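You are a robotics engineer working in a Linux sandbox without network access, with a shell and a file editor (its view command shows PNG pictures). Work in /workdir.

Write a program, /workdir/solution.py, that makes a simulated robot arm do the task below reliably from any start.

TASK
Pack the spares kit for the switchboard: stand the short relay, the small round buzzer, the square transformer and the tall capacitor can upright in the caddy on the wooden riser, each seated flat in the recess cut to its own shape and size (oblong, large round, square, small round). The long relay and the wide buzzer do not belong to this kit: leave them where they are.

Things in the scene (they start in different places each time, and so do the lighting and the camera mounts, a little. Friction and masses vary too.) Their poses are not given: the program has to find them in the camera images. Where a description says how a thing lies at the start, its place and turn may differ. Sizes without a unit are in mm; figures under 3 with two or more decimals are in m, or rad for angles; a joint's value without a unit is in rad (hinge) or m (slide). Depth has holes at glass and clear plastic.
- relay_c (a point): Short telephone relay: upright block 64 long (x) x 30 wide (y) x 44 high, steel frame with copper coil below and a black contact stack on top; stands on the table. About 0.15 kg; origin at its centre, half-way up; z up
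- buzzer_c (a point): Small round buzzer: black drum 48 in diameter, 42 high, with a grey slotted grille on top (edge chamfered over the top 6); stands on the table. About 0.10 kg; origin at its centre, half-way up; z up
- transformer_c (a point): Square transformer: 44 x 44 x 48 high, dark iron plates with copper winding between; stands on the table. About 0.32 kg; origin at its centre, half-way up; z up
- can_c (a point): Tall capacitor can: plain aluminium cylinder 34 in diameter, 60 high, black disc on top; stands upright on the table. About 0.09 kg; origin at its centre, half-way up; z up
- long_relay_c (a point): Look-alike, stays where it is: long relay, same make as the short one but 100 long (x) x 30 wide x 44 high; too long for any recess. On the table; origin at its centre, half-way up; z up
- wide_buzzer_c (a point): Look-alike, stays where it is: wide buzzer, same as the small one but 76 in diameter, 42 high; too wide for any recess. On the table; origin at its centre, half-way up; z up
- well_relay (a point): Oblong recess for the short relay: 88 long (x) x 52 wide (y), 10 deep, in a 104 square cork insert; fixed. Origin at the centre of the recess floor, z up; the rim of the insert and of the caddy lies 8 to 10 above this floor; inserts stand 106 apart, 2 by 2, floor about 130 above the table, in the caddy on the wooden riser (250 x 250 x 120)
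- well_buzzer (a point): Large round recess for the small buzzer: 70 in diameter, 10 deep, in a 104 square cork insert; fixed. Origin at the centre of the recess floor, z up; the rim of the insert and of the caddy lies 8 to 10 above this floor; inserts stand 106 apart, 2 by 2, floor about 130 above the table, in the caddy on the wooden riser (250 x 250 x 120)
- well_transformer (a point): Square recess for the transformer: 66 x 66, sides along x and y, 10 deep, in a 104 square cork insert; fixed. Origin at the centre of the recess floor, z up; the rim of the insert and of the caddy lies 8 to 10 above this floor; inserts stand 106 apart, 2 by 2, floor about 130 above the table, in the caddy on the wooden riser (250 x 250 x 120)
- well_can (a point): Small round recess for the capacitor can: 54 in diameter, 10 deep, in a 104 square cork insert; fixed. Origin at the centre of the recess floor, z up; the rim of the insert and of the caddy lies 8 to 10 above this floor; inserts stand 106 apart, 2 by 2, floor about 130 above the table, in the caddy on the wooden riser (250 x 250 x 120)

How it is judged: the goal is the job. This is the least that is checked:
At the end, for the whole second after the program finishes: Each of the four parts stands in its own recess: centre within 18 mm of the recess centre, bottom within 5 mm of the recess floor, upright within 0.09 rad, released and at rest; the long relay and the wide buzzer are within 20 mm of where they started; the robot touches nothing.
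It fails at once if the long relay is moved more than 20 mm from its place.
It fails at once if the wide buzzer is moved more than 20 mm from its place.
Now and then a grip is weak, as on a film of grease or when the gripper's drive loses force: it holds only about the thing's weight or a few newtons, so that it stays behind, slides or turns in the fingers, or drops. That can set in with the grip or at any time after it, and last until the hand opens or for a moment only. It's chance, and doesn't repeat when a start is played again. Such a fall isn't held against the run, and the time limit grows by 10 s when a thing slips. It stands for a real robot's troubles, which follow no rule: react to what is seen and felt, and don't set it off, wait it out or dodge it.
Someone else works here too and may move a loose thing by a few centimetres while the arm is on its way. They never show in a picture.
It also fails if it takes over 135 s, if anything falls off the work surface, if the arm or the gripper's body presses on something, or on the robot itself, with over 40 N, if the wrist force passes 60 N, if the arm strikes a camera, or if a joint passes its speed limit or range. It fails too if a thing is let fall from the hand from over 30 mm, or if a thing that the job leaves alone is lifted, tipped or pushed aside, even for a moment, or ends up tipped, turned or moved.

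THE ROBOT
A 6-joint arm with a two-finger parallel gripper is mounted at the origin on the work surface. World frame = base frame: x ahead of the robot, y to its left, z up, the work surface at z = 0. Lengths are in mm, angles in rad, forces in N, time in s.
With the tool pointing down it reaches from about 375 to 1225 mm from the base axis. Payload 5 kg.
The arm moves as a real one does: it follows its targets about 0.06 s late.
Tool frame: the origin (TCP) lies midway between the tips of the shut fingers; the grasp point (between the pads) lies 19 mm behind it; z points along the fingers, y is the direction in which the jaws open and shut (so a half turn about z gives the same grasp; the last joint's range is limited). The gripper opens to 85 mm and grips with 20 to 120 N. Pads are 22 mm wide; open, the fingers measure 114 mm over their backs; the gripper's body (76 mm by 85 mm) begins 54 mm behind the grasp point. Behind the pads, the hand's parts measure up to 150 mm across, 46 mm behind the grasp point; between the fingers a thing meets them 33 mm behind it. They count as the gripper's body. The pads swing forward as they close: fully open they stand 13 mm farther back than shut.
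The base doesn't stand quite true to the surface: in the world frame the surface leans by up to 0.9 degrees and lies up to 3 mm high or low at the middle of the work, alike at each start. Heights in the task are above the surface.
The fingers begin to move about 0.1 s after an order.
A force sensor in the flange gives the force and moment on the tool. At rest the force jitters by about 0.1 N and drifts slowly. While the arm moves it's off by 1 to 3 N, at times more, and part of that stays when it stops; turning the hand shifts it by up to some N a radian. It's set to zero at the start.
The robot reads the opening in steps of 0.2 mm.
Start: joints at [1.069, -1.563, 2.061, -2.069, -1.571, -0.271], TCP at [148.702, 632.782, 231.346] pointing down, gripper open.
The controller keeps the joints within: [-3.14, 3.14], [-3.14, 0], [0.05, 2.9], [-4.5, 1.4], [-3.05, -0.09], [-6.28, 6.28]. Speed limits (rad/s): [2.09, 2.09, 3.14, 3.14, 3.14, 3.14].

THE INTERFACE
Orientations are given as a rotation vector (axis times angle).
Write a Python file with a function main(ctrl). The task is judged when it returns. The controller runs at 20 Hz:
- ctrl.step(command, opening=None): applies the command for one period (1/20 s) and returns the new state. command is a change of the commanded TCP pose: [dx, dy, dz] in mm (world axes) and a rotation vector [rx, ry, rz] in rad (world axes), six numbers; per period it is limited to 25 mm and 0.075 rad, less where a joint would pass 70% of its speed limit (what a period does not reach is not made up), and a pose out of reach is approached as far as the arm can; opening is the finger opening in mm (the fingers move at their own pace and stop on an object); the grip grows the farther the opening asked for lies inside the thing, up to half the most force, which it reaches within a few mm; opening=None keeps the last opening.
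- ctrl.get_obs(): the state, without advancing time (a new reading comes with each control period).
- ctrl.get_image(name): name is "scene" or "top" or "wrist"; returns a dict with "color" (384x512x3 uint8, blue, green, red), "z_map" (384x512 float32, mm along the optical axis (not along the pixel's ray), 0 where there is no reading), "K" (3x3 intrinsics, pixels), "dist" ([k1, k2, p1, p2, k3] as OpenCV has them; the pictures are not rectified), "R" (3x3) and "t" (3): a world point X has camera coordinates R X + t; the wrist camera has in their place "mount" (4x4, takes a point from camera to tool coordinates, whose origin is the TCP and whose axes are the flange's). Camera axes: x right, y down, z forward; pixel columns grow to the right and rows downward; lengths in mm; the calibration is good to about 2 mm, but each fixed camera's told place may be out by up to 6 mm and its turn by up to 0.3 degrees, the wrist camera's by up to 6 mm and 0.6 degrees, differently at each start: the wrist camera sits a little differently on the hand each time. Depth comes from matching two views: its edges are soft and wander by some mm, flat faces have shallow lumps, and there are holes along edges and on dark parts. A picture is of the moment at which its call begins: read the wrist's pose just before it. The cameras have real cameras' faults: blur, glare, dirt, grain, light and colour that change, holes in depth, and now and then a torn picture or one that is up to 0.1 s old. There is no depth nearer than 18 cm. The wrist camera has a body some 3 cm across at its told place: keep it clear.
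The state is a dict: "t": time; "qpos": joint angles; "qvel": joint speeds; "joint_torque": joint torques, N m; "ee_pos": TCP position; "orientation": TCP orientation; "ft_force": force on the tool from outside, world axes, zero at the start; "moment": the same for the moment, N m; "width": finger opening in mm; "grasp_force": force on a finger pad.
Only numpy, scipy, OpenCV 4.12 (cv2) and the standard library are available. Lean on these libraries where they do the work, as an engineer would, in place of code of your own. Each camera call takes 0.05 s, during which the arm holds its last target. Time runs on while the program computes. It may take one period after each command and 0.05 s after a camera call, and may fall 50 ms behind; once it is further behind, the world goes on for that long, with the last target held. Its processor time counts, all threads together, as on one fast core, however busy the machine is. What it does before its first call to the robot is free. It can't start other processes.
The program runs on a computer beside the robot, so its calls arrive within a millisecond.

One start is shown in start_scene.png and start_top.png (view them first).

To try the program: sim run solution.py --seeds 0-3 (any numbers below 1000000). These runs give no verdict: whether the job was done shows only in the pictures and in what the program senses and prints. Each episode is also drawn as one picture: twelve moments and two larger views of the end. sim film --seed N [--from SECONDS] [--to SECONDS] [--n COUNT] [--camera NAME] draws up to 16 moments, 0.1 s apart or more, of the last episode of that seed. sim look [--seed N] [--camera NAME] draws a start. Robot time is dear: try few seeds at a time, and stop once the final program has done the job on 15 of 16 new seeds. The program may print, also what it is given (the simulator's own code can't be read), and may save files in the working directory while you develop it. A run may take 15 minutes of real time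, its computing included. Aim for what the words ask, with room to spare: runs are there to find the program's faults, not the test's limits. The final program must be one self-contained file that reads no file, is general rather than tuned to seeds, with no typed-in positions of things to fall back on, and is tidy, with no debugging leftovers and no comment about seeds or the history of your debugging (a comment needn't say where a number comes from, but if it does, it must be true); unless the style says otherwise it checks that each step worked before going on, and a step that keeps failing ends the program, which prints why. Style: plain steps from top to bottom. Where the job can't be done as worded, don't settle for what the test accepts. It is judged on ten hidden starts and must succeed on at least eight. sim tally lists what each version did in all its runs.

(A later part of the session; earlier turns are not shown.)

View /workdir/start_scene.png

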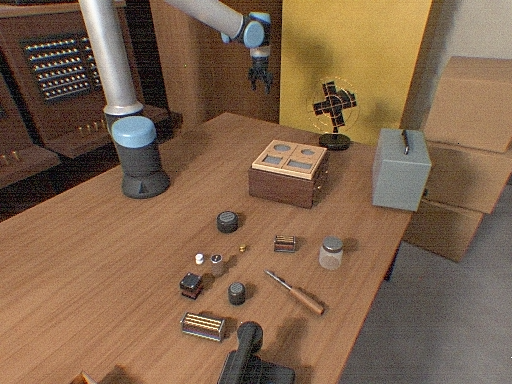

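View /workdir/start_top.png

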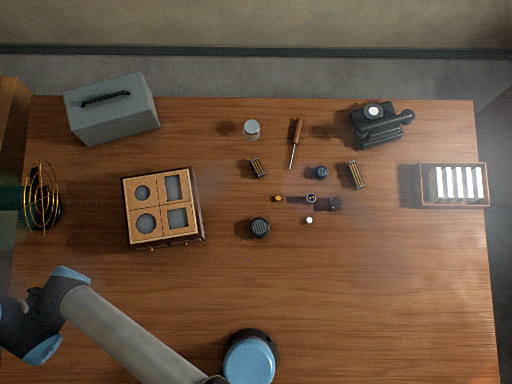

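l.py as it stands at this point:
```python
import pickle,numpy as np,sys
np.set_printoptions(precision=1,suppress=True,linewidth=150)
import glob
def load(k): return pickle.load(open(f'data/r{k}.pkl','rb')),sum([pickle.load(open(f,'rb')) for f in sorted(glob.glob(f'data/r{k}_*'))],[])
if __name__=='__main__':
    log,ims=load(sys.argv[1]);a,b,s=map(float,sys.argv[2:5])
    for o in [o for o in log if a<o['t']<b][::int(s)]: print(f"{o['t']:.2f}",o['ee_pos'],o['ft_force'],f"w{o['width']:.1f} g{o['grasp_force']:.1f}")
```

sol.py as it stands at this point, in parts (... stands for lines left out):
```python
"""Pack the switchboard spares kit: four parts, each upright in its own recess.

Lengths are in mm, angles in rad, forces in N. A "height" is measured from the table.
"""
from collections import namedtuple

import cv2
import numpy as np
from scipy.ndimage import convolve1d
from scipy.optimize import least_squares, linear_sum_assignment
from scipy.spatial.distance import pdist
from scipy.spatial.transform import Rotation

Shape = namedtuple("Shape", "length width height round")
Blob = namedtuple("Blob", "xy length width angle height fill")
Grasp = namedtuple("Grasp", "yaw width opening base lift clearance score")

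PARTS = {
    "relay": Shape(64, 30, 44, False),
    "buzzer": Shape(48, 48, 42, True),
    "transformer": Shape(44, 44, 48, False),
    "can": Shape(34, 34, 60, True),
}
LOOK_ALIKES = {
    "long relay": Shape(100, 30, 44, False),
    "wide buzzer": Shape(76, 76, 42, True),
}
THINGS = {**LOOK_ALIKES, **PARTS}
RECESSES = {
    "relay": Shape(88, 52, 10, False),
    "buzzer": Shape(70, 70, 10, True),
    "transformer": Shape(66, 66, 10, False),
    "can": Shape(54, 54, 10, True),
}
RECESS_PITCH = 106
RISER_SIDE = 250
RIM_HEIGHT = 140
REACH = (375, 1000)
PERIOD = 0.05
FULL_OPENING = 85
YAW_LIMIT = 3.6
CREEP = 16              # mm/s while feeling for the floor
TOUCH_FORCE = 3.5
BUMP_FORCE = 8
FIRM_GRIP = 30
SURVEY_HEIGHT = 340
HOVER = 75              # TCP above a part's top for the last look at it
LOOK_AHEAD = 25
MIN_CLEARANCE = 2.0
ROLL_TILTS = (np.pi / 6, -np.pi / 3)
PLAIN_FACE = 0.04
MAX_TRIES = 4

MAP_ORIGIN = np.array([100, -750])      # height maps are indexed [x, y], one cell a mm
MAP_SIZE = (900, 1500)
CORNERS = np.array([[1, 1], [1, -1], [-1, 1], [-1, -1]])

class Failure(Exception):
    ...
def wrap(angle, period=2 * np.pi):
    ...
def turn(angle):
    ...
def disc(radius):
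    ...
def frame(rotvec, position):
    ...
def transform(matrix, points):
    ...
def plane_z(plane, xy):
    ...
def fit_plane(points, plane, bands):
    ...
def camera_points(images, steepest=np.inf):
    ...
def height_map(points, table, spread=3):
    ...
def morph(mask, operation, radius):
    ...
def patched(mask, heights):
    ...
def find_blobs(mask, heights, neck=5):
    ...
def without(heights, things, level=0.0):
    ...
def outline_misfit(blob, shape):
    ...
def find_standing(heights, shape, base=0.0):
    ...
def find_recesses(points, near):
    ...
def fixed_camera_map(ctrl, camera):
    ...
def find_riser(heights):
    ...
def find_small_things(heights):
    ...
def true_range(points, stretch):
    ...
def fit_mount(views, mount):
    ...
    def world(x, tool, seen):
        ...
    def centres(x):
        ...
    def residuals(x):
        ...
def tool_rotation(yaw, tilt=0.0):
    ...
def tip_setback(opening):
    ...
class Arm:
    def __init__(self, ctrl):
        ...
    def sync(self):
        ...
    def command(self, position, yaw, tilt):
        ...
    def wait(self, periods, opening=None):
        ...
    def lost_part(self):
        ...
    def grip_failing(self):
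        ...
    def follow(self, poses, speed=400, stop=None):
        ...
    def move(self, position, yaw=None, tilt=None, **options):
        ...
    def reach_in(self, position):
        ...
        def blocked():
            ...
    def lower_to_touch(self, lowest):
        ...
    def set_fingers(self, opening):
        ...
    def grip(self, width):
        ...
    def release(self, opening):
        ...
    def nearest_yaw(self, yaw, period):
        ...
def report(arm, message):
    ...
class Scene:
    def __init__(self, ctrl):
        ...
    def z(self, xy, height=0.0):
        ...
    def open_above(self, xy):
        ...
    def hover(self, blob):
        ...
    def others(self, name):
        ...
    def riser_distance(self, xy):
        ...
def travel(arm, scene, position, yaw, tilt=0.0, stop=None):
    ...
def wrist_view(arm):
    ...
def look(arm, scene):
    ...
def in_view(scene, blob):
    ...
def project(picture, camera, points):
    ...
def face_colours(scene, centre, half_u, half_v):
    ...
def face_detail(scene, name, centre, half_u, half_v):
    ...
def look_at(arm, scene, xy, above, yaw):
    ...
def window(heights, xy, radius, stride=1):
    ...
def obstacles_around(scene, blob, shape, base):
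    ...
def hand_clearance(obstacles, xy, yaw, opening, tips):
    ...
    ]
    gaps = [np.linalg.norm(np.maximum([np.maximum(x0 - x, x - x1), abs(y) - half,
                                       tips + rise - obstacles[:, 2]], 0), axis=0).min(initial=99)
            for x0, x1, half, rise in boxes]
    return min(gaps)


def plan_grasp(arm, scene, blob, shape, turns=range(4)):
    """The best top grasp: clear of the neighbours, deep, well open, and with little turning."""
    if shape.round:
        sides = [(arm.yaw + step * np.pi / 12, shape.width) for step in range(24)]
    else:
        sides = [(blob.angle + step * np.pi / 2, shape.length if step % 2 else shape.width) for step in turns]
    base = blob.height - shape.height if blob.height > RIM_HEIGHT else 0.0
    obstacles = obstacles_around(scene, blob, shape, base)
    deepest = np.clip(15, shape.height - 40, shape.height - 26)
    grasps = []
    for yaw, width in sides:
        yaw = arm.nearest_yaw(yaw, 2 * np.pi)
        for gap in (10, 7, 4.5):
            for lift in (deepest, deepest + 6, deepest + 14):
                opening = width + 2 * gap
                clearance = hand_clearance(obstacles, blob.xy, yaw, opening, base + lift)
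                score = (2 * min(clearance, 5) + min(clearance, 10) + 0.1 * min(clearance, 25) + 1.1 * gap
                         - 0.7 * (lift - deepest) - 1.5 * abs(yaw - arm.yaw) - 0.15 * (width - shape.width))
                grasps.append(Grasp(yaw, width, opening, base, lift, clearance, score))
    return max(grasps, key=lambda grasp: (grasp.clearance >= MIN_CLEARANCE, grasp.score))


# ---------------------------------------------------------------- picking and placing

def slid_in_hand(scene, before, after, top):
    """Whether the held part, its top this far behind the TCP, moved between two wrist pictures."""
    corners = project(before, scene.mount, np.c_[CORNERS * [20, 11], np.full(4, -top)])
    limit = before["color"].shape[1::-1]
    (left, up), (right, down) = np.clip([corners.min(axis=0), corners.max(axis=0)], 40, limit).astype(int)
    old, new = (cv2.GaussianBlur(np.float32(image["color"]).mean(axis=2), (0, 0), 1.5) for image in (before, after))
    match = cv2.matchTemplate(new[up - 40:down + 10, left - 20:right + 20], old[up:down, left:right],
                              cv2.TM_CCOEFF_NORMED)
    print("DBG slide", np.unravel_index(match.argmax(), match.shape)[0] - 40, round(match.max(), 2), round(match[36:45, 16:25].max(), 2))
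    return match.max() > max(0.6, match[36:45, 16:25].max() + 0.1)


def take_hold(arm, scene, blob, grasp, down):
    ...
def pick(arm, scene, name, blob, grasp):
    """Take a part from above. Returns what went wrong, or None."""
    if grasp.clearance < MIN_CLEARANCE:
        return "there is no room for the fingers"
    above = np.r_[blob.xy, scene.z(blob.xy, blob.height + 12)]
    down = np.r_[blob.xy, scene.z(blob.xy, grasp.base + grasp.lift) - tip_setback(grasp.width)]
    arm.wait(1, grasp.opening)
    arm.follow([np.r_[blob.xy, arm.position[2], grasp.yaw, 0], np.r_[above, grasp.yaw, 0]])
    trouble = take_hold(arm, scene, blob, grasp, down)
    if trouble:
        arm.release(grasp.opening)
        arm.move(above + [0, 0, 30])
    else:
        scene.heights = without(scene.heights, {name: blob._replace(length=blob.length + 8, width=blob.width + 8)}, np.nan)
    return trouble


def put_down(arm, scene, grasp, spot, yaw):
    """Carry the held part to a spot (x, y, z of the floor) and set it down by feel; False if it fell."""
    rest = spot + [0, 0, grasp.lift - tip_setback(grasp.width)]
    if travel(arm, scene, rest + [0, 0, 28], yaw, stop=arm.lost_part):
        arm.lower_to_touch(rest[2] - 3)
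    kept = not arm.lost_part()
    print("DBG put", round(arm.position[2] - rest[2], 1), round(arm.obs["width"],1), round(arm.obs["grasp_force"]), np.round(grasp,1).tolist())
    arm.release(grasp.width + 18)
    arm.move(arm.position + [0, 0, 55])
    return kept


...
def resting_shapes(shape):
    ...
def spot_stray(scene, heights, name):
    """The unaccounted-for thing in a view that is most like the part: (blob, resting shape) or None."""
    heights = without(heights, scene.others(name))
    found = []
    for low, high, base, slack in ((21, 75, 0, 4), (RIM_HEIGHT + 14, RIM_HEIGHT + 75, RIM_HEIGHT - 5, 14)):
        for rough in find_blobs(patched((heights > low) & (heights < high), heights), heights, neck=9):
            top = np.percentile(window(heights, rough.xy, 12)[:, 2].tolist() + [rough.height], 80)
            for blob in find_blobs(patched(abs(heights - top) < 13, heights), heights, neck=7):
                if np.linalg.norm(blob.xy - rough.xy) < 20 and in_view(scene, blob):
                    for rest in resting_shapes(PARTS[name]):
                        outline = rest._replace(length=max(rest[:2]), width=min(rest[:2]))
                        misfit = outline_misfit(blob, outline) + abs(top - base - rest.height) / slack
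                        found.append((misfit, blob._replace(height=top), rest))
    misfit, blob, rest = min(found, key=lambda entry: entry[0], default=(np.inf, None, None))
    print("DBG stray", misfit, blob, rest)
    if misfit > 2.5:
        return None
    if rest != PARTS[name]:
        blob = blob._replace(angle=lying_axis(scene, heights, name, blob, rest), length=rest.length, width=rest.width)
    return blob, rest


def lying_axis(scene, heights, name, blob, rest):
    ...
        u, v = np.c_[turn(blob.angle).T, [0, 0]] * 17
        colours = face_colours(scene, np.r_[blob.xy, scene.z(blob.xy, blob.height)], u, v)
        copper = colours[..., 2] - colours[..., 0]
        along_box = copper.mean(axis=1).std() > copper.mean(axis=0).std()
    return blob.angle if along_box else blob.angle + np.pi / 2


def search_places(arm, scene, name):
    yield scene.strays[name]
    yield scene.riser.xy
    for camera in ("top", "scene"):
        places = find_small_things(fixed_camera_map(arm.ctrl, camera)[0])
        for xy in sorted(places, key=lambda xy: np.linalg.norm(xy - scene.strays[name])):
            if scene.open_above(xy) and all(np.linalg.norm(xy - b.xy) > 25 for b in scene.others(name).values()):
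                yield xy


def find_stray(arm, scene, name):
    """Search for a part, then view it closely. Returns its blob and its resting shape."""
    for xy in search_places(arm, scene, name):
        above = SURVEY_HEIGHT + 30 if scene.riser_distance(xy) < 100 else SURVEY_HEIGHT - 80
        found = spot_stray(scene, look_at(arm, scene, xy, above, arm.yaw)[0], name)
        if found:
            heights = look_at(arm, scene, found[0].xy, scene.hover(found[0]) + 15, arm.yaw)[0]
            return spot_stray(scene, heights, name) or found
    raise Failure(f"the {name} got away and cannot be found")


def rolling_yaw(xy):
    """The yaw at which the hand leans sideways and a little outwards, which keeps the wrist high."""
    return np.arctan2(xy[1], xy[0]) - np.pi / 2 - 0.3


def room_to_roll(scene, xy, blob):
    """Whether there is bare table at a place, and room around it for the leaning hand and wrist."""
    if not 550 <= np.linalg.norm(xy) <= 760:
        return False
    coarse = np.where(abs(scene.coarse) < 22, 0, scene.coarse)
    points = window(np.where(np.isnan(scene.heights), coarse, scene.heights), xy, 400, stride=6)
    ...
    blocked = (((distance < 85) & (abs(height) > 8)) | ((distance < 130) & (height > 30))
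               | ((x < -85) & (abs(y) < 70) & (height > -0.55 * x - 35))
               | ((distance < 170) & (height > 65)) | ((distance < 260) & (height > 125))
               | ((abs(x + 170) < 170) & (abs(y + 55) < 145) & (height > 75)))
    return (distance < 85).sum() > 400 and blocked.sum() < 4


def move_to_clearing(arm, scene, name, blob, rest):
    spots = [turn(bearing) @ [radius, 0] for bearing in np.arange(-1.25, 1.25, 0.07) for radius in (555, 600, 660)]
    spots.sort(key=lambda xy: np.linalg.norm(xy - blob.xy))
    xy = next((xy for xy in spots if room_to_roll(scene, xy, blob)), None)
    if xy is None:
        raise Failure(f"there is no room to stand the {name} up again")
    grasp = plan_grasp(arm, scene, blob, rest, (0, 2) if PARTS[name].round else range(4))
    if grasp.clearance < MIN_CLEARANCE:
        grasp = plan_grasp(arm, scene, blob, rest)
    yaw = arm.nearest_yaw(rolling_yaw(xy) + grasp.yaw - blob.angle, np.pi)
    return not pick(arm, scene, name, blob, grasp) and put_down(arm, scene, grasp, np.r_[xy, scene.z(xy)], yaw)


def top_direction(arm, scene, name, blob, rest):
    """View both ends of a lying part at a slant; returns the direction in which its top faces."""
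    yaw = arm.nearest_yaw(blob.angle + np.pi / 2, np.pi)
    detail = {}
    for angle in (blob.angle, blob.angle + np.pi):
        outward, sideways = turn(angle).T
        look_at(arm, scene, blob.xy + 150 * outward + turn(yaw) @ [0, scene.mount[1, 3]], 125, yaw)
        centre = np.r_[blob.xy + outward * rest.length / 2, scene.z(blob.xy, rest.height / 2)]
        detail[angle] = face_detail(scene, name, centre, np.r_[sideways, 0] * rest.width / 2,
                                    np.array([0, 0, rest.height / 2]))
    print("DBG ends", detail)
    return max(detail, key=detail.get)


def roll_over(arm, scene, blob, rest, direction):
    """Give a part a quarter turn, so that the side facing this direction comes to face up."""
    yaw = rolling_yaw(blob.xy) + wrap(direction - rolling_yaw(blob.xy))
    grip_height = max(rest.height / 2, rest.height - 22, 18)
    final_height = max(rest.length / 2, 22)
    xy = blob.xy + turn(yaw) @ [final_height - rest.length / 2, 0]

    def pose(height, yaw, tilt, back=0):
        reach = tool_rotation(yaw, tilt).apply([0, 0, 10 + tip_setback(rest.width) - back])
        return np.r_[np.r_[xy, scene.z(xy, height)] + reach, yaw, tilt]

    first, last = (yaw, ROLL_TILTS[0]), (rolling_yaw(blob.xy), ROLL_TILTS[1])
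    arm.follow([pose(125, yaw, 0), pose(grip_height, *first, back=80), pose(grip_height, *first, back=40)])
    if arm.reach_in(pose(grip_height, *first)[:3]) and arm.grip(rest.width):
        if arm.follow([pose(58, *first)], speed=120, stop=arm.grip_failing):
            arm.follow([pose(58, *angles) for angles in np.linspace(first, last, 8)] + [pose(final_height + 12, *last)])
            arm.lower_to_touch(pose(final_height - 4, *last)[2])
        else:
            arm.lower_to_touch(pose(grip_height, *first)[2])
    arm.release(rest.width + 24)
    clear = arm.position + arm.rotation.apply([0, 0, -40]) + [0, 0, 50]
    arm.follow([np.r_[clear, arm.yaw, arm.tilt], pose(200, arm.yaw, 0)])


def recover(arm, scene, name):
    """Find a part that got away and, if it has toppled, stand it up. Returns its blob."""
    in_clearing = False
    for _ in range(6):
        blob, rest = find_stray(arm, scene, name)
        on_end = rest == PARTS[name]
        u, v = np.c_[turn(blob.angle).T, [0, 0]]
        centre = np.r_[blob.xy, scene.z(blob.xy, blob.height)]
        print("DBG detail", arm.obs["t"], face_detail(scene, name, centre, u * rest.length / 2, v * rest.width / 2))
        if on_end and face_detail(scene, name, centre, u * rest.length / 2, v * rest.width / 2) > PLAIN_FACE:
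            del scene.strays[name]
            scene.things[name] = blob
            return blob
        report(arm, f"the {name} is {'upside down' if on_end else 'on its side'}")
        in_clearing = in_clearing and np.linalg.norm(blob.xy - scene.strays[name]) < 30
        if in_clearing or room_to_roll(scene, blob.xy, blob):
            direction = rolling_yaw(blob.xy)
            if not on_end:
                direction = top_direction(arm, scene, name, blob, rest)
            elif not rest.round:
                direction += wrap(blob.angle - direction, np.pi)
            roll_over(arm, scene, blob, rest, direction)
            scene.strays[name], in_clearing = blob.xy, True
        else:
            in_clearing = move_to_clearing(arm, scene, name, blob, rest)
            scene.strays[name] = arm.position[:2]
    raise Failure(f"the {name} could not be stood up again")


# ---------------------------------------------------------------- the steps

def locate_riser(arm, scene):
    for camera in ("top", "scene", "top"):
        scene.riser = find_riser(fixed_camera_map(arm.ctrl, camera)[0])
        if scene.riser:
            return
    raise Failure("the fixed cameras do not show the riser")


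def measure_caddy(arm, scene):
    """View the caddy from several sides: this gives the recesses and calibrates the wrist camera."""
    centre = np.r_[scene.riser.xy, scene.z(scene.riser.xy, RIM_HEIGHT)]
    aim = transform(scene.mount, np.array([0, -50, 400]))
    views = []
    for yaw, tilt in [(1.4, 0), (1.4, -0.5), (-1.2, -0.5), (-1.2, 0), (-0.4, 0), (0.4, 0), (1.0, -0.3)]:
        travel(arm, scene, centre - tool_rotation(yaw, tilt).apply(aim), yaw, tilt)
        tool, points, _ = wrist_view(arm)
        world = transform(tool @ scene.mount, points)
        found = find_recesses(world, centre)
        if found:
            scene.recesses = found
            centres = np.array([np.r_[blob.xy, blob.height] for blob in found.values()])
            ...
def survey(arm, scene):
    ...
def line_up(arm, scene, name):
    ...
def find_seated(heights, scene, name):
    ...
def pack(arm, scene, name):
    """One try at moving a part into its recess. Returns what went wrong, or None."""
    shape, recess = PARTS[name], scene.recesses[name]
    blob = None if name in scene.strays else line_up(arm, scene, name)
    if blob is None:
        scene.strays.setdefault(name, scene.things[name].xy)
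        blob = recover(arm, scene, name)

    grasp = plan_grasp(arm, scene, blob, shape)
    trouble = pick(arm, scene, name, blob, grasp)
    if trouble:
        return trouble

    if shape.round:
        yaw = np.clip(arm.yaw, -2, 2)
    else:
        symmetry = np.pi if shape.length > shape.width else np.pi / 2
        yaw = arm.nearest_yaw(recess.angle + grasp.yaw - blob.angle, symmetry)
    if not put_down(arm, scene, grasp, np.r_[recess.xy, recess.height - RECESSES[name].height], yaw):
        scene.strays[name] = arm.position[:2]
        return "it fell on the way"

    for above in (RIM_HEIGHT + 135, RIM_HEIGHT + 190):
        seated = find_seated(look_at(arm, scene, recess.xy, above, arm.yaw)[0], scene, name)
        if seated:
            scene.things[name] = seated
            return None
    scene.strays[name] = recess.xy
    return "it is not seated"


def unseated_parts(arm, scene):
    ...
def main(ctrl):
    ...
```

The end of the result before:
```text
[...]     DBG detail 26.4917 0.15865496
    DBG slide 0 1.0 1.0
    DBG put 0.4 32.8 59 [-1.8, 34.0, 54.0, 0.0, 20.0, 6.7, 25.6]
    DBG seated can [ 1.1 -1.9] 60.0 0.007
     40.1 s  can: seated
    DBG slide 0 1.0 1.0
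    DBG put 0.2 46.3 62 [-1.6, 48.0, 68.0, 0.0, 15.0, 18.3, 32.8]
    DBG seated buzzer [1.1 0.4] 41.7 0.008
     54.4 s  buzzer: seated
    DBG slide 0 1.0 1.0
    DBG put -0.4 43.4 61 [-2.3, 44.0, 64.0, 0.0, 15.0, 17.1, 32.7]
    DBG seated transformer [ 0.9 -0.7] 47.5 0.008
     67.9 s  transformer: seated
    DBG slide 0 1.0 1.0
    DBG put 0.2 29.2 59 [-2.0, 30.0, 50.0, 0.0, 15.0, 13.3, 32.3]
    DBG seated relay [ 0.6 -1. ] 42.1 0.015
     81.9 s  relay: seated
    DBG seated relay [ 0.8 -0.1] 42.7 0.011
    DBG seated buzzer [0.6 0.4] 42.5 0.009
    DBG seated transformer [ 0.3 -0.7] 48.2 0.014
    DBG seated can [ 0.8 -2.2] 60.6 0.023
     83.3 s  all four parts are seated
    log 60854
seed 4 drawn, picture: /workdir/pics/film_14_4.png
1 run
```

```bash
cd /workdir; cat > z_drop.py <<'E'

_put=put_down;_pack=pack
_st=dict(done=set(),arm=False)
def pack(arm,scene,name):
    if name not in _st['done']:
        if arm.obs['t']>85: raise Failure('harness end')
        _st['done'].add(name);_st['arm']=True
    return _pack(arm,scene,name)
def put_down(arm,scene,grasp,spot,yaw):
    if _st['arm']:
        _st['arm']=False
        c=arm.ctrl;step=c.step;k=[0];n=int(14+np.random.default_rng().uniform(0.1,1.1)*np.linalg.norm(spot[:2]-arm.position[:2])/19)
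        def s(cmd,o=None):
            k[0]+=1
            if k[0]==n:o=grasp.width+6
            if k[0]==n+3:o=grasp.width-16
            return step(cmd,o)
        c.step=s
    return _put(arm,scene,grasp,spot,yaw)
E
sed -i 's/print("DBG stray", misfit, blob, rest)/print("DBG stray", round(arm_t(scene),1) if 0 else "", round(misfit,2), blob and np.hstack(blob).round(2).tolist(), rest and tuple(rest))/' sol.py
cat sol.py z_drop.py z_dev.py > dev.py; sim run dev.py --seeds 9-11 | grep -v "slide 0"
```

```text
seed 9: stopped at 135.01 s: out of time (135.01 s, 1.43 s of it while the program computed)
  peaks (forces smoothed over 0.04 s; joint_speed as a share of its limit): {'wrist_N': 24.01, 'joint_speed': 0.64}; upsets: ['relay was moved 22 mm at 13.4 s']
  printed:
    DBG put 21.6 28.1 0 [-0.1, 44.0, 64.0, 0.0, 15.0, 43.6, 33.5]
     22.1 s  transformer: it fell on the way
    DBG stray  0.5 [620.11, 24.65, 50.57, 44.06, 1.99, 43.29, 0.94] (48, 44, 44, False)
    DBG stray  0.35 [619.1, 25.24, 50.39, 45.57, 1.95, 43.8, 0.94] (48, 44, 44, False)
    DBG detail 24.4833 0.1228083
     24.5 s  the transformer is on its side
    DBG put 0.1 47.2 62 [0.4, 48.0, 68.0, 0.0, 15.0, 26.7, 32.4]
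    DBG stray  0.54 [345.93, -435.94, 50.46, 43.62, 0.39, 43.07, 0.96] (48, 44, 44, False)
    DBG stray  0.42 [345.85, -434.78, 50.68, 44.85, 0.37, 43.67, 0.93] (48, 44, 44, False)
    DBG detail 39.3667 0.123375036
     39.4 s  the transformer is on its side
    DBG ends {np.float64(0.37298769489050265): np.float32(0.07717464), np.float64(3.5145803484802958): np.float32(0.01757641)}
    DBG stray  0.32 [346.31, -436.4, 46.27, 43.96, 1.94, 48.11, 0.92] (44, 44, 48, False)
    DBG stray  0.38 [347.15, -435.36, 47.0, 44.69, 1.97, 48.03, 0.94] (44, 44, 48, False)
    DBG detail 63.5917 0.2054044
    DBG put 0.0 43.4 62 [-2.7, 44.0, 64.0, 0.0, 15.0, 10.2, 32.0]
    DBG seated transformer [ 1.1 -0.9] 47.3 0.009
     76.3 s  transformer: seated
    DBG put 93.0 18.0 0 [-3.0, 34.0, 54.0, 0.0, 20.0, 28.5, 33.5]
     86.2 s  can: it fell on the way
    DBG stray  inf None None
    DBG stray  inf None None
    DBG stray  0.36 [445.41, 10.85, 61.74, 32.35, 2.92, 33.52, 0.93] (60, 34, 34, False)
    DBG stray  0.55 [444.9, 12.89, 62.95, 32.32, 2.86, 33.53, 0.9] (60, 34, 34, False)
    DBG detail 91.6083 0.032589644
     91.6 s  the can is on its side
    DBG slide -1 0.99 0.99
    DBG put -0.3 58.5 64 [-1.8, 60.0, 80.0, 0.0, 22.0, 3.9, 8.8]
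    DBG stray  0.6 [345.52, -436.08, 62.75, 32.61, 0.48, 33.23, 0.9] (60, 34, 34, False)
    DBG stray  0.52 [345.36, -434.75, 62.91, 31.14, 0.39, 33.55, 0.91] (60, 34, 34, False)
    DBG detail 105.825 0.06915933
    105.8 s  the can is on its side
    DBG ends {np.float64(0.39234018745232235): np.float32(0.0063660303), np.float64(3.5339328410421156): np.float32(0.11923099)}
    DBG stray  0.46 [344.29, -437.3, 62.08, 34.54, 0.39, 33.2, 0.93] (60, 34, 34, False)
    DBG stray  0.45 [345.13, -437.11, 62.69, 34.38, 0.39, 33.53, 0.93] (60, 34, 34, False)
    DBG detail 120.225 0.06404626
    120.2 s  the can is on its side
    DBG ends {np.float64(0.3947911278930359): np.float32(0.0075853504), np.float64(3.536383781482829): np.float32(0.1032506)}
    log 9080
seed 10: ran (128.49 s, 1.79 s of it while the program computed)
  peaks (forces smoothed over 0.04 s; joint_speed as a share of its limit): {'wrist_N': 33.54, 'joint_speed': 0.57}
  printed:
    DBG put 99.9 32.0 0 [-0.5, 48.0, 68.0, 0.0, 15.0, 30.9, 33.5]
     27.6 s  buzzer: it fell on the way
    DBG stray  inf None None
    DBG stray  inf None None
    DBG stray  inf None None
    DBG stray  inf None None
    DBG stray  inf None None
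    DBG stray  11.13 [852.09, -232.1, 104.46, 26.26, 2.78, 25.71, 0.92] (48, 48, 42, True)
    DBG stray  inf None None
    DBG stray  0.5 [502.5, -89.0, 47.0, 46.0, 1.57, 42.22, 0.83] (48, 48, 42, True)
    DBG stray  0.45 [502.5, -88.5, 48.0, 46.0, 1.57, 42.1, 0.83] (48, 48, 42, True)
    DBG detail 42.0583 0.040682275
     47.2 s  weak grip, taking hold again
    DBG slide -5 0.67 0.56
     50.4 s  weak grip, taking hold again
    DBG slide -5 0.68 0.57
     54.8 s  weak grip, taking hold again
    DBG slide -4 0.7 0.59
     59.2 s  weak grip, taking hold again
     62.3 s  buzzer: the grip stayed weak
    DBG put 63.9 14.0 0 [-0.7, 30.0, 50.0, 0.0, 15.0, 37.6, 33.5]
     72.4 s  relay: it fell on the way
    DBG stray  0.52 [625.94, 198.63, 65.85, 45.33, 2.8, 169.1, 0.95] (44, 64, 30, False)
    DBG stray  0.8 [625.17, 199.71, 68.15, 46.2, 2.79, 168.97, 0.96] (44, 64, 30, False)
    DBG detail 74.9417 0.3089026
     74.9 s  the relay is on its side
    DBG put -3.2 43.2 62 [-0.3, 44.0, 64.0, 139.0, 4.0, 99.0, 36.2]
    DBG stray  0.82 [373.21, -472.01, 65.61, 45.65, 1.97, 27.66, 0.94] (44, 64, 30, False)
    DBG stray  0.96 [372.86, -471.16, 65.81, 46.31, 1.95, 27.46, 0.95] (44, 64, 30, False)
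    DBG detail 90.4 0.36439553
     90.4 s  the relay is on its side
    DBG ends {np.float64(3.522099051448835): np.float32(0.024159573), np.float64(6.663691705038628): np.float32(0.1636027)}
    DBG stray  0.63 [370.52, -473.15, 66.84, 30.87, 1.94, 42.88, 0.93] (64, 30, 44, False)
    DBG stray  0.67 [371.56, -472.66, 66.54, 29.91, 1.93, 42.61, 0.94] (64, 30, 44, False)
    DBG detail 114.4083 0.27332383
    DBG put 0.3 63.2 66 [-2.8, 64.0, 84.0, 0.0, 15.0, 10.0, 26.9]
    DBG seated relay [ 0.8 -0.5] 42.3 0.015
    126.8 s  relay: seated
    126.8 s  stopped: harness end
    log 63709
seed 11: ran (44.44 s, 3.94 s of it while the program computed)
  peaks (forces smoothed over 0.04 s; joint_speed as a share of its limit): {'wrist_N': 5.88, 'joint_speed': 0.63}
  printed:
    DBG put 82.8 18.0 0 [0.0, 34.0, 54.0, 0.0, 20.0, 39.4, 33.5]
     22.0 s  can: it fell on the way
    DBG stray  0.46 [538.5, 25.0, 59.0, 34.0, 1.57, 34.07, 0.9] (60, 34, 34, False)
    DBG stray  0.59 [537.82, 26.53, 61.84, 30.79, 1.66, 33.48, 0.94] (60, 34, 34, False)
    DBG detail 24.6167 0.05797121
     24.6 s  the can is on its side
    DBG stray  0.66 [538.51, 24.16, 61.15, 34.41, 1.61, 33.27, 0.9] (60, 34, 34, False)
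    DBG stray  0.58 [538.39, 26.38, 61.69, 30.97, 1.64, 33.4, 0.92] (60, 34, 34, False)
    DBG detail 28.1917 0.057650164
     28.2 s  the can is on its side
    DBG stray  0.5 [538.47, 24.7, 61.21, 34.42, 1.62, 33.28, 0.91] (60, 34, 34, False)
    DBG stray  0.81 [538.34, 27.44, 65.61, 30.2, 1.67, 33.55, 0.91] (60, 34, 34, False)
    DBG detail 31.7917 0.057531346
     31.8 s  the can is on its side
    DBG stray  0.58 [538.55, 24.82, 60.71, 33.56, 1.64, 33.27, 0.91] (60, 34, 34, False)
    DBG stray  0.53 [538.12, 26.08, 61.23, 31.18, 1.7, 33.5, 0.91] (60, 34, 34, False)
    DBG detail 35.2083 0.05659512
     35.2 s  the can is on its side
    DBG stray  0.53 [538.44, 24.18, 61.22, 32.46, 1.61, 33.45, 0.91] (60, 34, 34, False)
    DBG stray  0.57 [538.19, 26.5, 61.51, 30.82, 1.65, 33.52, 0.94] (60, 34, 34, False)
    DBG detail 38.8 0.059837386
     38.8 s  the can is on its side
    DBG stray  0.71 [538.57, 25.0, 62.67, 34.51, 1.62, 33.45, 0.89] (60, 34, 34, False)
    DBG stray  0.55 [538.27, 26.02, 62.51, 30.99, 1.65, 33.52, 0.93] (60, 34, 34, False)
    DBG detail 42.3333 0.058784977
     42.3 s  the can is on its side
     42.3 s  stopped: the can could not be stood up again
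    log 78576
seed 9 drawn, picture: /workdir/pics/film_17_9.png
seed 10 drawn, picture: /workdir/pics/film_17_10.png
seed 11 drawn, picture: /workdir/pics/film_17_11.png
3 run
```

```bash
cd /workdir; python3 - <<'E'
from l import *
import cv2
out=[]
for k,ts in((63709,[28.5,42,45.3,47,48.6,49.8,52.8,54]),(78576,[23.3,24.5]),(9080,[91.5,108])):
    log,ims=load(k);w=[x for x in ims if x[0]=='wrist']
    for t in ts:
        x=min(w,key=lambda x:abs(x[1]['t']-t));im=x[2]['color'].copy();cv2.putText(im,f"{k} {x[1]['t']:.1f} {x[1]['ee_pos'].round()}",(5,20),0,.6,(0,255,255),2);out.append(im)
cv2.imwrite('m.png',np.vstack([np.hstack(out[i:i+4]) for i in(0,4,8)]))
E
python3 l.py 9080 105.8 119 8; python3 l.py 63709 44.5 47.5 4
```

View /workdir/m.png

```text
105.83 [ 336.4 -412.8  120.9] [-6.8 -0.1 -0.2] w85.0 g0.0
106.38 [ 356.2 -404.4  121.1] [-7.1 -0.6 -0.1] w85.0 g0.0
106.78 [ 452.  -363.6  122. ] [-5.1 -0.5 -0.7] w85.0 g0.0
107.33 [ 454.7 -362.5  121.9] [-7.1 -0.2 -0.5] w85.0 g0.0
107.72 [ 387.  -390.6  122. ] [-6.2 -0.4  1.4] w85.0 g0.0
108.12 [ 219.1 -460.2  122.2] [-8.2 -4.3  0. ] w85.0 g0.0
108.53 [ 177.4 -477.2  122.1] [-6.9 -0.1 -0.3] w85.0 g0.0
109.08 [ 183.3 -475.8  121.7] [-7.7 -0.4 -0.1] w85.0 g0.0
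109.47 [ 228.7 -464.2  118.3] [-8.1  0.  -1.9] w85.0 g0.0
109.88 [ 280.  -451.3  114.6] [-7.4  2.2 -1.1] w85.0 g0.0
110.28 [ 329.7 -438.8  110.6] [-4.9  3.3 -0.9] w85.0 g0.0
110.67 [ 333.3 -439.7   95.8] [-4.4  3.3  0.4] w85.0 g0.0
111.08 [ 320.  -445.5   72.3] [-6.8  4.3 -0.7] w85.0 g0.0
111.47 [ 332.1 -440.    39. ] [-5.   3.9 -0.3] w85.0 g0.0
111.88 [ 332.6 -440.1   38.5] [-5.5  4.1 -0.3] w85.0 g0.0
112.28 [ 339.9 -437.1   24.8] [-5.6  4.9  0.1] w85.0 g0.0
112.67 [ 349.1 -433.2    7.3] [-4.7  4.5 -0.3] w85.0 g0.0
113.08 [ 350.7 -432.6    4.4] [-5.1  4.1 -0.2] w85.0 g0.0
113.47 [ 350.7 -432.6    4.4] [-5.1  4.2 -0.2] w72.0 g0.0
113.88 [ 350.7 -432.6    4.4] [-5.   4.2 -0.3] w56.0 g0.0
114.28 [ 350.7 -432.6    4.4] [-5.   4.2 -0.4] w40.0 g0.0
114.67 [ 350.8 -432.8    4.6] [-5.3  5.   4.7] w32.2 g59.0
115.08 [ 350.7 -432.6    4.4] [-5.   4.1 -0.2] w33.8 g1.7
115.47 [ 350.7 -432.6    3.8] [-5.5  3.9 -0.4] w33.8 g1.7
115.88 [ 350.7 -432.6    3.6] [-5.5  4.1  0. ] w58.0 g0.0
116.28 [ 348.2 -433.3   14.6] [-4.7  5.2 -2.3] w58.0 g0.0
116.67 [ 334.7 -439.4   93.5] [-5.8  3.7 -0.4] w58.0 g0.0
117.08 [ 340.3 -436.9  147.7] [-5.2  4.7  0. ] w58.0 g0.0
117.47 [ 345.4 -434.9  183.8] [-4.1  3.8 -0.1] w58.0 g0.0
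117.88 [ 345.4 -434.7  184.8] [-4.8  4.  -0.7] w63.9 g0.0
118.28 [ 357.1 -429.8  221.3] [-6.9  4.1  0.1] w85.0 g0.0
118.67 [ 368.5 -425.3  256.6] [-5.   4.1 -1.1] w85.0 g0.0
44.54 [502.6 -88.5  52.8] [ 4.7 -0.7  0.5] w68.0 g0.0
44.74 [502.6 -88.5  45.6] [ 5.1 -1.2  1.2] w68.0 g0.0
44.94 [502.5 -88.5  34.8] [ 4.6 -0.5 -0.5] w68.0 g0.0
45.14 [502.5 -88.5  23.9] [ 5.2 -0.   0.3] w68.0 g0.0
45.34 [502.5 -88.5  14.8] [ 4.7 -0.6  0.5] w68.0 g0.0
45.54 [502.5 -88.5  11.6] [ 4.9 -0.9  0.4] w68.0 g0.0
45.74 [502.5 -88.5  11.5] [ 4.8 -0.9  0.3] w68.0 g0.0
45.94 [502.5 -88.5  11.6] [ 4.9 -1.   0.3] w63.2 g0.0
46.14 [502.5 -88.5  11.6] [ 5.  -0.8  0.3] w55.1 g0.0
46.34 [502.7 -88.6  11.7] [3.5 0.1 6.3] w47.5 g19.2
46.54 [502.8 -88.7  11.8] [ 5.2 -0.9  2.2] w46.4 g59.1
46.74 [502.6 -88.6  11.6] [ 5.1 -0.8  0.9] w47.2 g22.1
46.99 [502.6 -88.6  11.6] [ 5.3 -0.8  1.3] w47.2 g22.1
47.19 [502.6 -88.6  11.6] [ 5.2 -0.5  1.1] w47.2 g22.1
47.39 [502.6 -88.6  10.9] [ 4.9 -0.4  2.2] w47.2 g22.1
```

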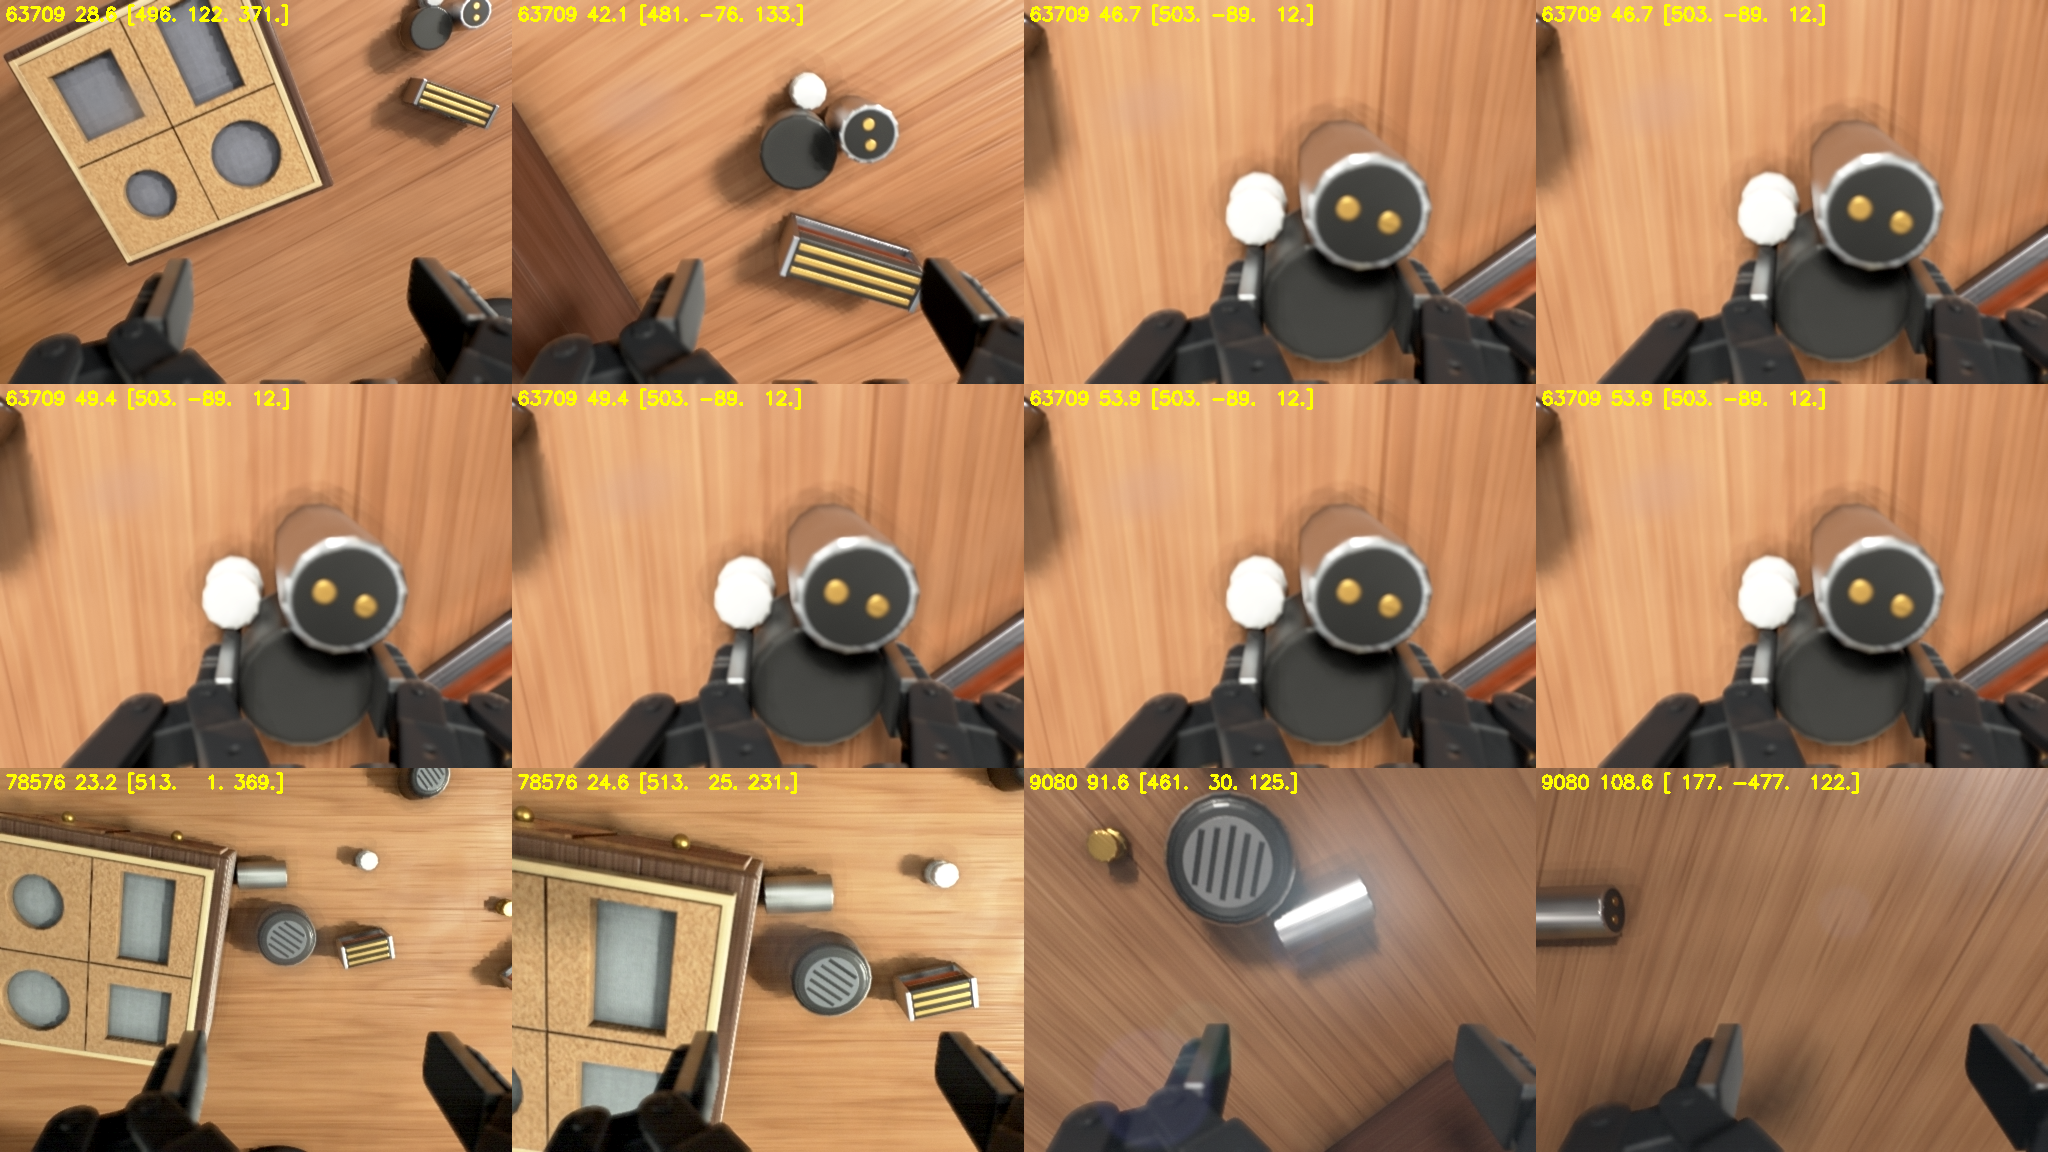

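```bash
cd /workdir; python3 - <<'E'
s=open('sol.py').read()
def rep(a,b,new):
    global s
    i=s.index(a);j=s.index(b,i) if b else len(s);s=s[:i]+new+s[j:]
def sub(a,b):
    global s
    assert s.count(a)==1,(a,s.count(a));s=s.replace(a,b)
sub("PLAIN_FACE = 0.04","PLAIN_FACE = 0.085")
sub('"yaw width opening base lift clearance score"','"yaw shift width opening base lift clearance score"')
rep("def plan_grasp","# ------",'''def plan_grasp(arm, scene, blob, shape, turns=range(4)):
    """The best top grasp: clear of the neighbours, deep, central, well open, and with little turning."""
    if shape.round:
        options = [(arm.yaw + step * np.pi / 12, 0, shape.width) for step in range(24)]
    else:
        options = [(blob.angle + step * np.pi / 2, shift, shape[1 - step % 2]) for step in turns
                   for shift in (0, -9, 9, -18, 18) if abs(shift) <= shape[step % 2] / 2 - 11]
    base = blob.height - shape.height if blob.height > RIM_HEIGHT else 0.0
    obstacles = obstacles_around(scene, blob, shape, base)
    deepest = np.clip(15, shape.height - 40, shape.height - 23)
    grasps = []
    for yaw, shift, width in options:
        yaw = arm.nearest_yaw(yaw, 2 * np.pi)
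        xy = blob.xy + turn(yaw) @ [shift, 0]
        for gap, lift in product((10, 7, 4.5), deepest + np.array([0, 6, 14])):
            clearance = hand_clearance(obstacles, xy, yaw, width + 2 * gap, base + lift)
            room = 2 * min(clearance, 5) + min(clearance, 10) + 0.1 * min(clearance, 25) + 1.1 * gap
            cost = (0.7 * (lift - deepest) + 0.6 * abs(shift) + 1.5 * abs(yaw - arm.yaw)
                    + 0.15 * (width - shape.width))
            grasps.append(Grasp(yaw, shift, width, width + 2 * gap, base, lift, clearance, room - cost))
    return max(grasps, key=lambda grasp: (grasp.clearance >= MIN_CLEARANCE, grasp.score))


''')
sub("from collections import namedtuple\n","from collections import namedtuple\nfrom itertools import product\n")
sub("CORNERS * [20, 11]","CORNERS * [16, 11] - [5, 0]")
sub("max(0.6, match","max(0.8, match")
sub('''    above = np.r_[blob.xy, scene.z(blob.xy, blob.height + 12)]
    down = np.r_[blob.xy, scene.z(blob.xy, grasp.base''','''    xy = blob.xy + turn(grasp.yaw) @ [grasp.shift, 0]
    above = np.r_[xy, scene.z(xy, blob.height + 12)]
    down = np.r_[xy, scene.z(xy, grasp.base''')
sub("arm.follow([np.r_[blob.xy, arm.position[2]","arm.follow([np.r_[xy, arm.position[2]")
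sub("rest = spot + [0, 0, grasp.lift - tip_setback(grasp.width)]","rest = spot + np.r_[turn(yaw) @ [grasp.shift, 0], grasp.lift - tip_setback(grasp.width)]")
sub("< 20 and in_view(scene, blob):","< 20:")
rep("def search_places","def rolling_yaw",'''def search_places(arm, scene, name):
    """Where to look for a part that got away, the likeliest places first."""
    yield scene.strays[name]
    yield scene.riser.xy
    yield (scene.strays[name] + scene.things[name].xy) / 2
    for camera in ("top", "scene"):
        places = find_small_things(fixed_camera_map(arm.ctrl, camera)[0])
        for xy in sorted(places, key=lambda xy: np.linalg.norm(xy - scene.strays[name])):
            if scene.open_above(xy) and all(np.linalg.norm(xy - b.xy) > 25 for b in scene.others(name).values()):
                yield xy


def view_stray(arm, scene, name, blob):
    return spot_stray(scene, look_at(arm, scene, blob.xy, scene.hover(blob) + 25, arm.yaw)[0], name)


def find_stray(arm, scene, name):
    """Search for a part and confirm it from close by. Returns its blob and its resting shape."""
    for xy in search_places(arm, scene, name):
        found = spot_stray(scene, look_at(arm, scene, xy, SURVEY_HEIGHT + 20, arm.yaw)[0], name)
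        found = found and view_stray(arm, scene, name, found[0])
        if found:
            return found
    raise Failure(f"the {name} got away and cannot be found")


''')
sub('''def move_to_clearing(arm, scene, name, blob, rest):
''','''def move_to_clearing(arm, scene, name, blob, rest):
    """Lay a toppled part where it can be rolled over. Returns what went wrong, or None."""
''')
sub("return not pick(arm, scene, name, blob, grasp) and put_down","return pick(arm, scene, name, blob, grasp) or put_down")
sub("set it down by feel; False if it fell.","set it down by feel.\n\n    Returns what went wrong, or None.\n    ")
sub("kept = not arm.lost_part()",'trouble = "it fell on the way" if arm.lost_part() else None')
sub("return kept","return trouble")
sub('''    if not put_down(arm, scene, grasp, np.r_[recess.xy, recess.height - RECESSES[name].height], yaw):
        scene.strays[name] = arm.position[:2]
        return "it fell on the way"''','''    trouble = put_down(arm, scene, grasp, np.r_[recess.xy, recess.height - RECESSES[name].height], yaw)
    if trouble:
        scene.strays[name] = arm.position[:2]
        return trouble''')
sub("blob.xy + 150 * outward","blob.xy + 135 * outward")
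rep("def roll_over","# ------",'''def roll_over(arm, scene, blob, rest, direction):
    """Give a part a quarter turn, so that the side facing this direction comes to face up."""
    lean_yaw = rolling_yaw(blob.xy)
    if abs(wrap(direction + np.pi - lean_yaw)) < 0.3:
        first = (lean_yaw + wrap(direction + np.pi - lean_yaw), LOW_TILT)
        last = (lean_yaw, STEEP_TILT)
    else:
        first = (lean_yaw + wrap(direction - lean_yaw), STEEP_TILT)
        last = (lean_yaw, LOW_TILT)
    grip_height = max(rest.height / 2, rest.height - 22, 19)
    final_height = max(rest.length / 2, 21)
    xy = blob.xy + turn(direction) @ [final_height - rest.length / 2, 0]

    def pose(height, yaw, tilt, back=0):
        reach = tool_rotation(yaw, tilt).apply([0, 0, 10 + tip_setback(rest.width) - back])
        return np.r_[np.r_[xy, scene.z(xy, height)] + reach, yaw, tilt]

    arm.wait(1, min(rest.width + 24, FULL_OPENING))
    arm.follow([pose(100, *first, back=45), pose(grip_height + 20, *first, back=45)])
    for _ in range(MAX_TRIES):
        if not (arm.reach_in(pose(grip_height, *first)[:3]) and arm.grip(rest.width)):
            break
        if arm.follow([pose(55, *first)], speed=120, stop=arm.grip_failing):
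            swing = [pose(55, *angles) for angles in np.linspace(first, last, 8)]
            arm.follow(swing + [pose(final_height + 12, *last)], stop=arm.lost_part)
            arm.lower_to_touch(pose(final_height - 4, *last)[2])
            break
        arm.lower_to_touch(pose(grip_height, *first)[2])
        arm.release(rest.width + 24)
    arm.release(rest.width + 24)
    clear = arm.position + arm.rotation.apply([0, 0, -30]) + [0, 0, 55]
    arm.follow([np.r_[clear, arm.yaw, arm.tilt], pose(150, arm.yaw, 0)])


def shows_top(scene, name, blob):
    """Whether a part that stands on an end in the latest picture has its top up."""
    u, v = np.c_[turn(blob.angle).T, [0, 0]]
    centre = np.r_[blob.xy, scene.z(blob.xy, blob.height)]
    print("DBG detail", face_detail(scene, name, centre, u * PARTS[name].length / 2, v * PARTS[name].width / 2))
    return face_detail(scene, name, centre, u * PARTS[name].length / 2, v * PARTS[name].width / 2) > PLAIN_FACE


def recover(arm, scene, name):
    """Find a part that got away and, if it has toppled, stand it up. Returns its blob."""
    expected = None     # set while the part should be where there is room to roll it
    for _ in range(6):
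        blob, rest = (expected and view_stray(arm, scene, name, expected)) or find_stray(arm, scene, name)
        on_end = rest == PARTS[name]
        if on_end and shows_top(scene, name, blob):
            del scene.strays[name]
            scene.things[name] = blob
            return blob
        report(arm, f"{name}: it is {'upside down' if on_end else 'on its side'}")
        if (expected and np.linalg.norm(blob.xy - expected.xy) < 30) or room_to_roll(scene, blob.xy, blob):
            direction = rolling_yaw(blob.xy)
            if not on_end:
                direction = top_direction(arm, scene, name, blob, rest)
            elif not rest.round:
                direction += wrap(blob.angle - direction, np.pi)
            roll_over(arm, scene, blob, rest, direction)
            trouble = None
        else:
            trouble = move_to_clearing(arm, scene, name, blob, rest)
        if trouble:
            report(arm, f"{name}: {trouble}")
        scene.strays[name] = arm.position[:2]
        expected = None if trouble else blob._replace(xy=arm.position[:2], height=PARTS[name].height)
    raise Failure(f"the {name} could not be stood up again")


''')
sub("ROLL_TILTS = (np.pi / 6, -np.pi / 3)\n","STEEP_TILT, LOW_TILT = np.pi / 6, -np.pi / 3\n")
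open('sol.py','w').write(s)
E
cat > z_drop.py <<'E'

_put=put_down;_pack=pack
_st=dict(done=False,arm=False)
def pack(arm,scene,name):
    if name==WHO and not _st['done']: _st['done']=_st['arm']=True
    return _pack(arm,scene,name)
def put_down(arm,scene,grasp,spot,yaw):
    if _st['arm']:
        _st['arm']=False
        c=arm.ctrl;step=c.step;k=[0];n=int(14+FR*np.linalg.norm(spot[:2]-arm.position[:2])/19)
        def s(cmd,o=None):
            k[0]+=1
            if k[0]==n:o=grasp.width+6
            if k[0]==n+3:o=grasp.width-16
            return step(cmd,o)
        c.step=s
    return _put(arm,scene,grasp,spot,yaw)
E
for a in "12 buzzer 0.35" "13 can 0.3" "14 transformer 1.05"; do set -- $a; (cat sol.py; echo "WHO='$2';FR=$3"; cat z_drop.py z_dev.py) > dev.py; sim run dev.py --seeds $1 | grep -v -e "slide 0" -e "DBG seated"; done
```

```text
seed 12: ran (132.18 s, 1.78 s of it while the program computed)
  peaks (forces smoothed over 0.04 s; joint_speed as a share of its limit): {'wrist_N': 23.21, 'joint_speed': 0.64}
  printed:
    DBG slide -17 0.68 0.62
    DBG put 0.0 43.4 61 [-0.1, 0.0, 44.0, 64.0, 0.0, 15.0, 27.9, 33.4]
     40.1 s  transformer: seated
    DBG put -0.7 32.8 60 [-0.1, 0.0, 34.0, 54.0, 0.0, 20.0, 17.5, 32.7]
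     54.3 s  can: seated
    DBG slide -12 0.8 0.75
    DBG put 95.1 32.0 0 [-0.1, 0.0, 48.0, 68.0, 0.0, 15.0, 17.5, 32.7]
     63.9 s  buzzer: it fell on the way
    DBG stray  0.71 [495.36, 4.65, 43.78, 42.99, 1.62, 47.28, 0.9] (42, 48, 48, False)
    DBG stray  0.88 [496.0, 6.0, 43.0, 43.0, 0.0, 46.99, 0.91] (42, 48, 48, False)
     66.3 s  buzzer: it is on its side
    DBG slide 1 0.9 0.9
    DBG put -0.5 46.1 62 [-1.6, 0.0, 48.0, 68.0, 0.0, 15.0, 34.5, 31.3]
    DBG stray  0.86 [314.5, -459.5, 44.64, 43.37, 1.89, 47.4, 0.87] (42, 48, 48, False)
     80.8 s  buzzer: it is on its side
    DBG ends {np.float64(3.46334322634653): np.float32(0.23798427), np.float64(6.604935879936323): np.float32(0.010811217)}
    DBG stray  0.65 [312.0, -462.0, 49.08, 44.84, 2.36, 42.8, 0.81] (48, 48, 42, True)
    DBG detail 0.26105633
    103.8 s  weak grip, taking hold again
    DBG put -0.3 46.1 62 [-2.8, 0.0, 48.0, 68.0, 0.0, 15.0, 6.2, 27.8]
    114.6 s  buzzer: seated
    DBG slide 2 0.99 0.99
    DBG put -0.4 29.2 59 [-0.8, 0.0, 30.0, 50.0, 0.0, 15.0, 99.0, 33.4]
    129.0 s  relay: seated
    130.4 s  all four parts are seated
    log 14835
seed 12 drawn, picture: /workdir/pics/film_18_12.png
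1 run
seed 13: ran (128.24 s, 1.24 s of it while the program computed)
  peaks (forces smoothed over 0.04 s; joint_speed as a share of its limit): {'wrist_N': 17.43, 'joint_speed': 0.61}; upsets: ['relay was moved 32 mm at 17.8 s']
  printed:
    DBG put 0.1 46.3 62 [0.0, 0.0, 48.0, 68.0, 0.0, 15.0, 35.7, 33.5]
     31.0 s  buzzer: seated
    DBG put 75.5 18.0 0 [-0.0, 0.0, 34.0, 54.0, 0.0, 20.0, 22.2, 33.2]
     41.2 s  can: it fell on the way
    DBG stray  0.57 [452.09, 141.04, 58.93, 33.79, 1.49, 33.54, 0.9] (60, 34, 34, False)
    DBG stray  0.58 [451.28, 139.96, 59.83, 32.4, 1.43, 33.27, 0.91] (60, 34, 34, False)
     43.7 s  can: it is on its side
    DBG put -0.6 32.0 59 [-1.7, 18.0, 34.0, 54.0, 0.0, 11.0, 6.3, 14.5]
    DBG stray  0.38 [343.03, -436.49, 61.83, 35.71, 0.43, 33.48, 0.94] (60, 34, 34, False)
     58.7 s  can: it is on its side
    DBG ends {np.float64(0.43240781223721436): np.float32(0.010648227), np.float64(3.5740004658270075): np.float32(0.15705985)}
    DBG stray  0.42 [342.58, -438.74, 35.09, 32.37, 2.08, 60.74, 0.8] (34, 34, 60, True)
    DBG detail 0.33655286
     85.2 s  weak grip, taking hold again
    DBG put 0.1 32.8 60 [-2.5, 0.0, 34.0, 54.0, 0.0, 20.0, 6.0, 27.2]
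     96.8 s  can: seated
    DBG put -0.4 43.4 61 [-3.3, 0.0, 44.0, 64.0, 0.0, 15.0, 11.9, 32.2]
    111.2 s  transformer: seated
    DBG put 0.2 29.2 59 [-2.6, 0.0, 30.0, 50.0, 0.0, 15.0, 38.5, 33.4]
    125.1 s  relay: seated
    126.5 s  all four parts are seated
    log 98486
seed 13 drawn, picture: /workdir/pics/film_19_13.png
1 run
seed 14: ran (121.27 s, 1.07 s of it while the program computed)
  peaks (forces smoothed over 0.04 s; joint_speed as a share of its limit): {'wrist_N': 20.96, 'joint_speed': 0.66}
  printed:
    DBG put 0.3 46.1 61 [-0.0, 0.0, 48.0, 68.0, 0.0, 15.0, 25.6, 33.5]
     29.3 s  buzzer: seated
    DBG put 0.1 29.2 59 [-0.2, 0.0, 30.0, 50.0, 0.0, 15.0, 30.0, 33.5]
     43.4 s  relay: seated
    DBG put 0.1 32.8 60 [0.1, 0.0, 34.0, 54.0, 0.0, 20.0, 17.0, 32.7]
     57.4 s  can: seated
     64.1 s  weak grip, taking hold again
    DBG put 94.3 28.1 0 [-0.6, 0.0, 44.0, 64.0, 0.0, 15.0, 15.6, 32.4]
     71.0 s  transformer: it fell on the way
    DBG stray  2.69 [545.79, -78.32, 31.32, 26.95, 2.9, 45.04, 0.77] (48, 44, 44, False)
    DBG stray  inf None None
    DBG stray  1.03 [546.56, -90.0, 47.45, 45.44, 1.18, 42.85, 0.87] (48, 44, 44, False)
    DBG stray  0.4 [546.37, -88.64, 50.98, 46.26, 1.22, 43.89, 0.92] (48, 44, 44, False)
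     76.2 s  transformer: it is on its side
    DBG slide -8 0.86 0.8
    DBG put -0.3 47.2 62 [-0.4, 0.0, 48.0, 68.0, 0.0, 15.0, 26.1, 32.3]
    DBG stray  0.52 [405.9, -444.3, 51.54, 44.38, 0.46, 43.7, 0.92] (48, 44, 44, False)
     88.4 s  transformer: it is on its side
    DBG ends {np.float64(0.46364759064071176): np.float32(0.11151016), np.float64(3.605240244230505): np.float32(0.03198856)}
    DBG stray  0.41 [409.23, -444.83, 46.97, 45.26, 1.98, 48.17, 0.93] (44, 44, 48, False)
    DBG detail 0.18940969
    DBG put 0.2 43.4 61 [-2.7, 0.0, 44.0, 64.0, 0.0, 15.0, 99.0, 33.5]
    118.2 s  transformer: seated
    119.6 s  all four parts are seated
    log 70925
seed 14 drawn, picture: /workdir/pics/film_20_14.png
1 run
```

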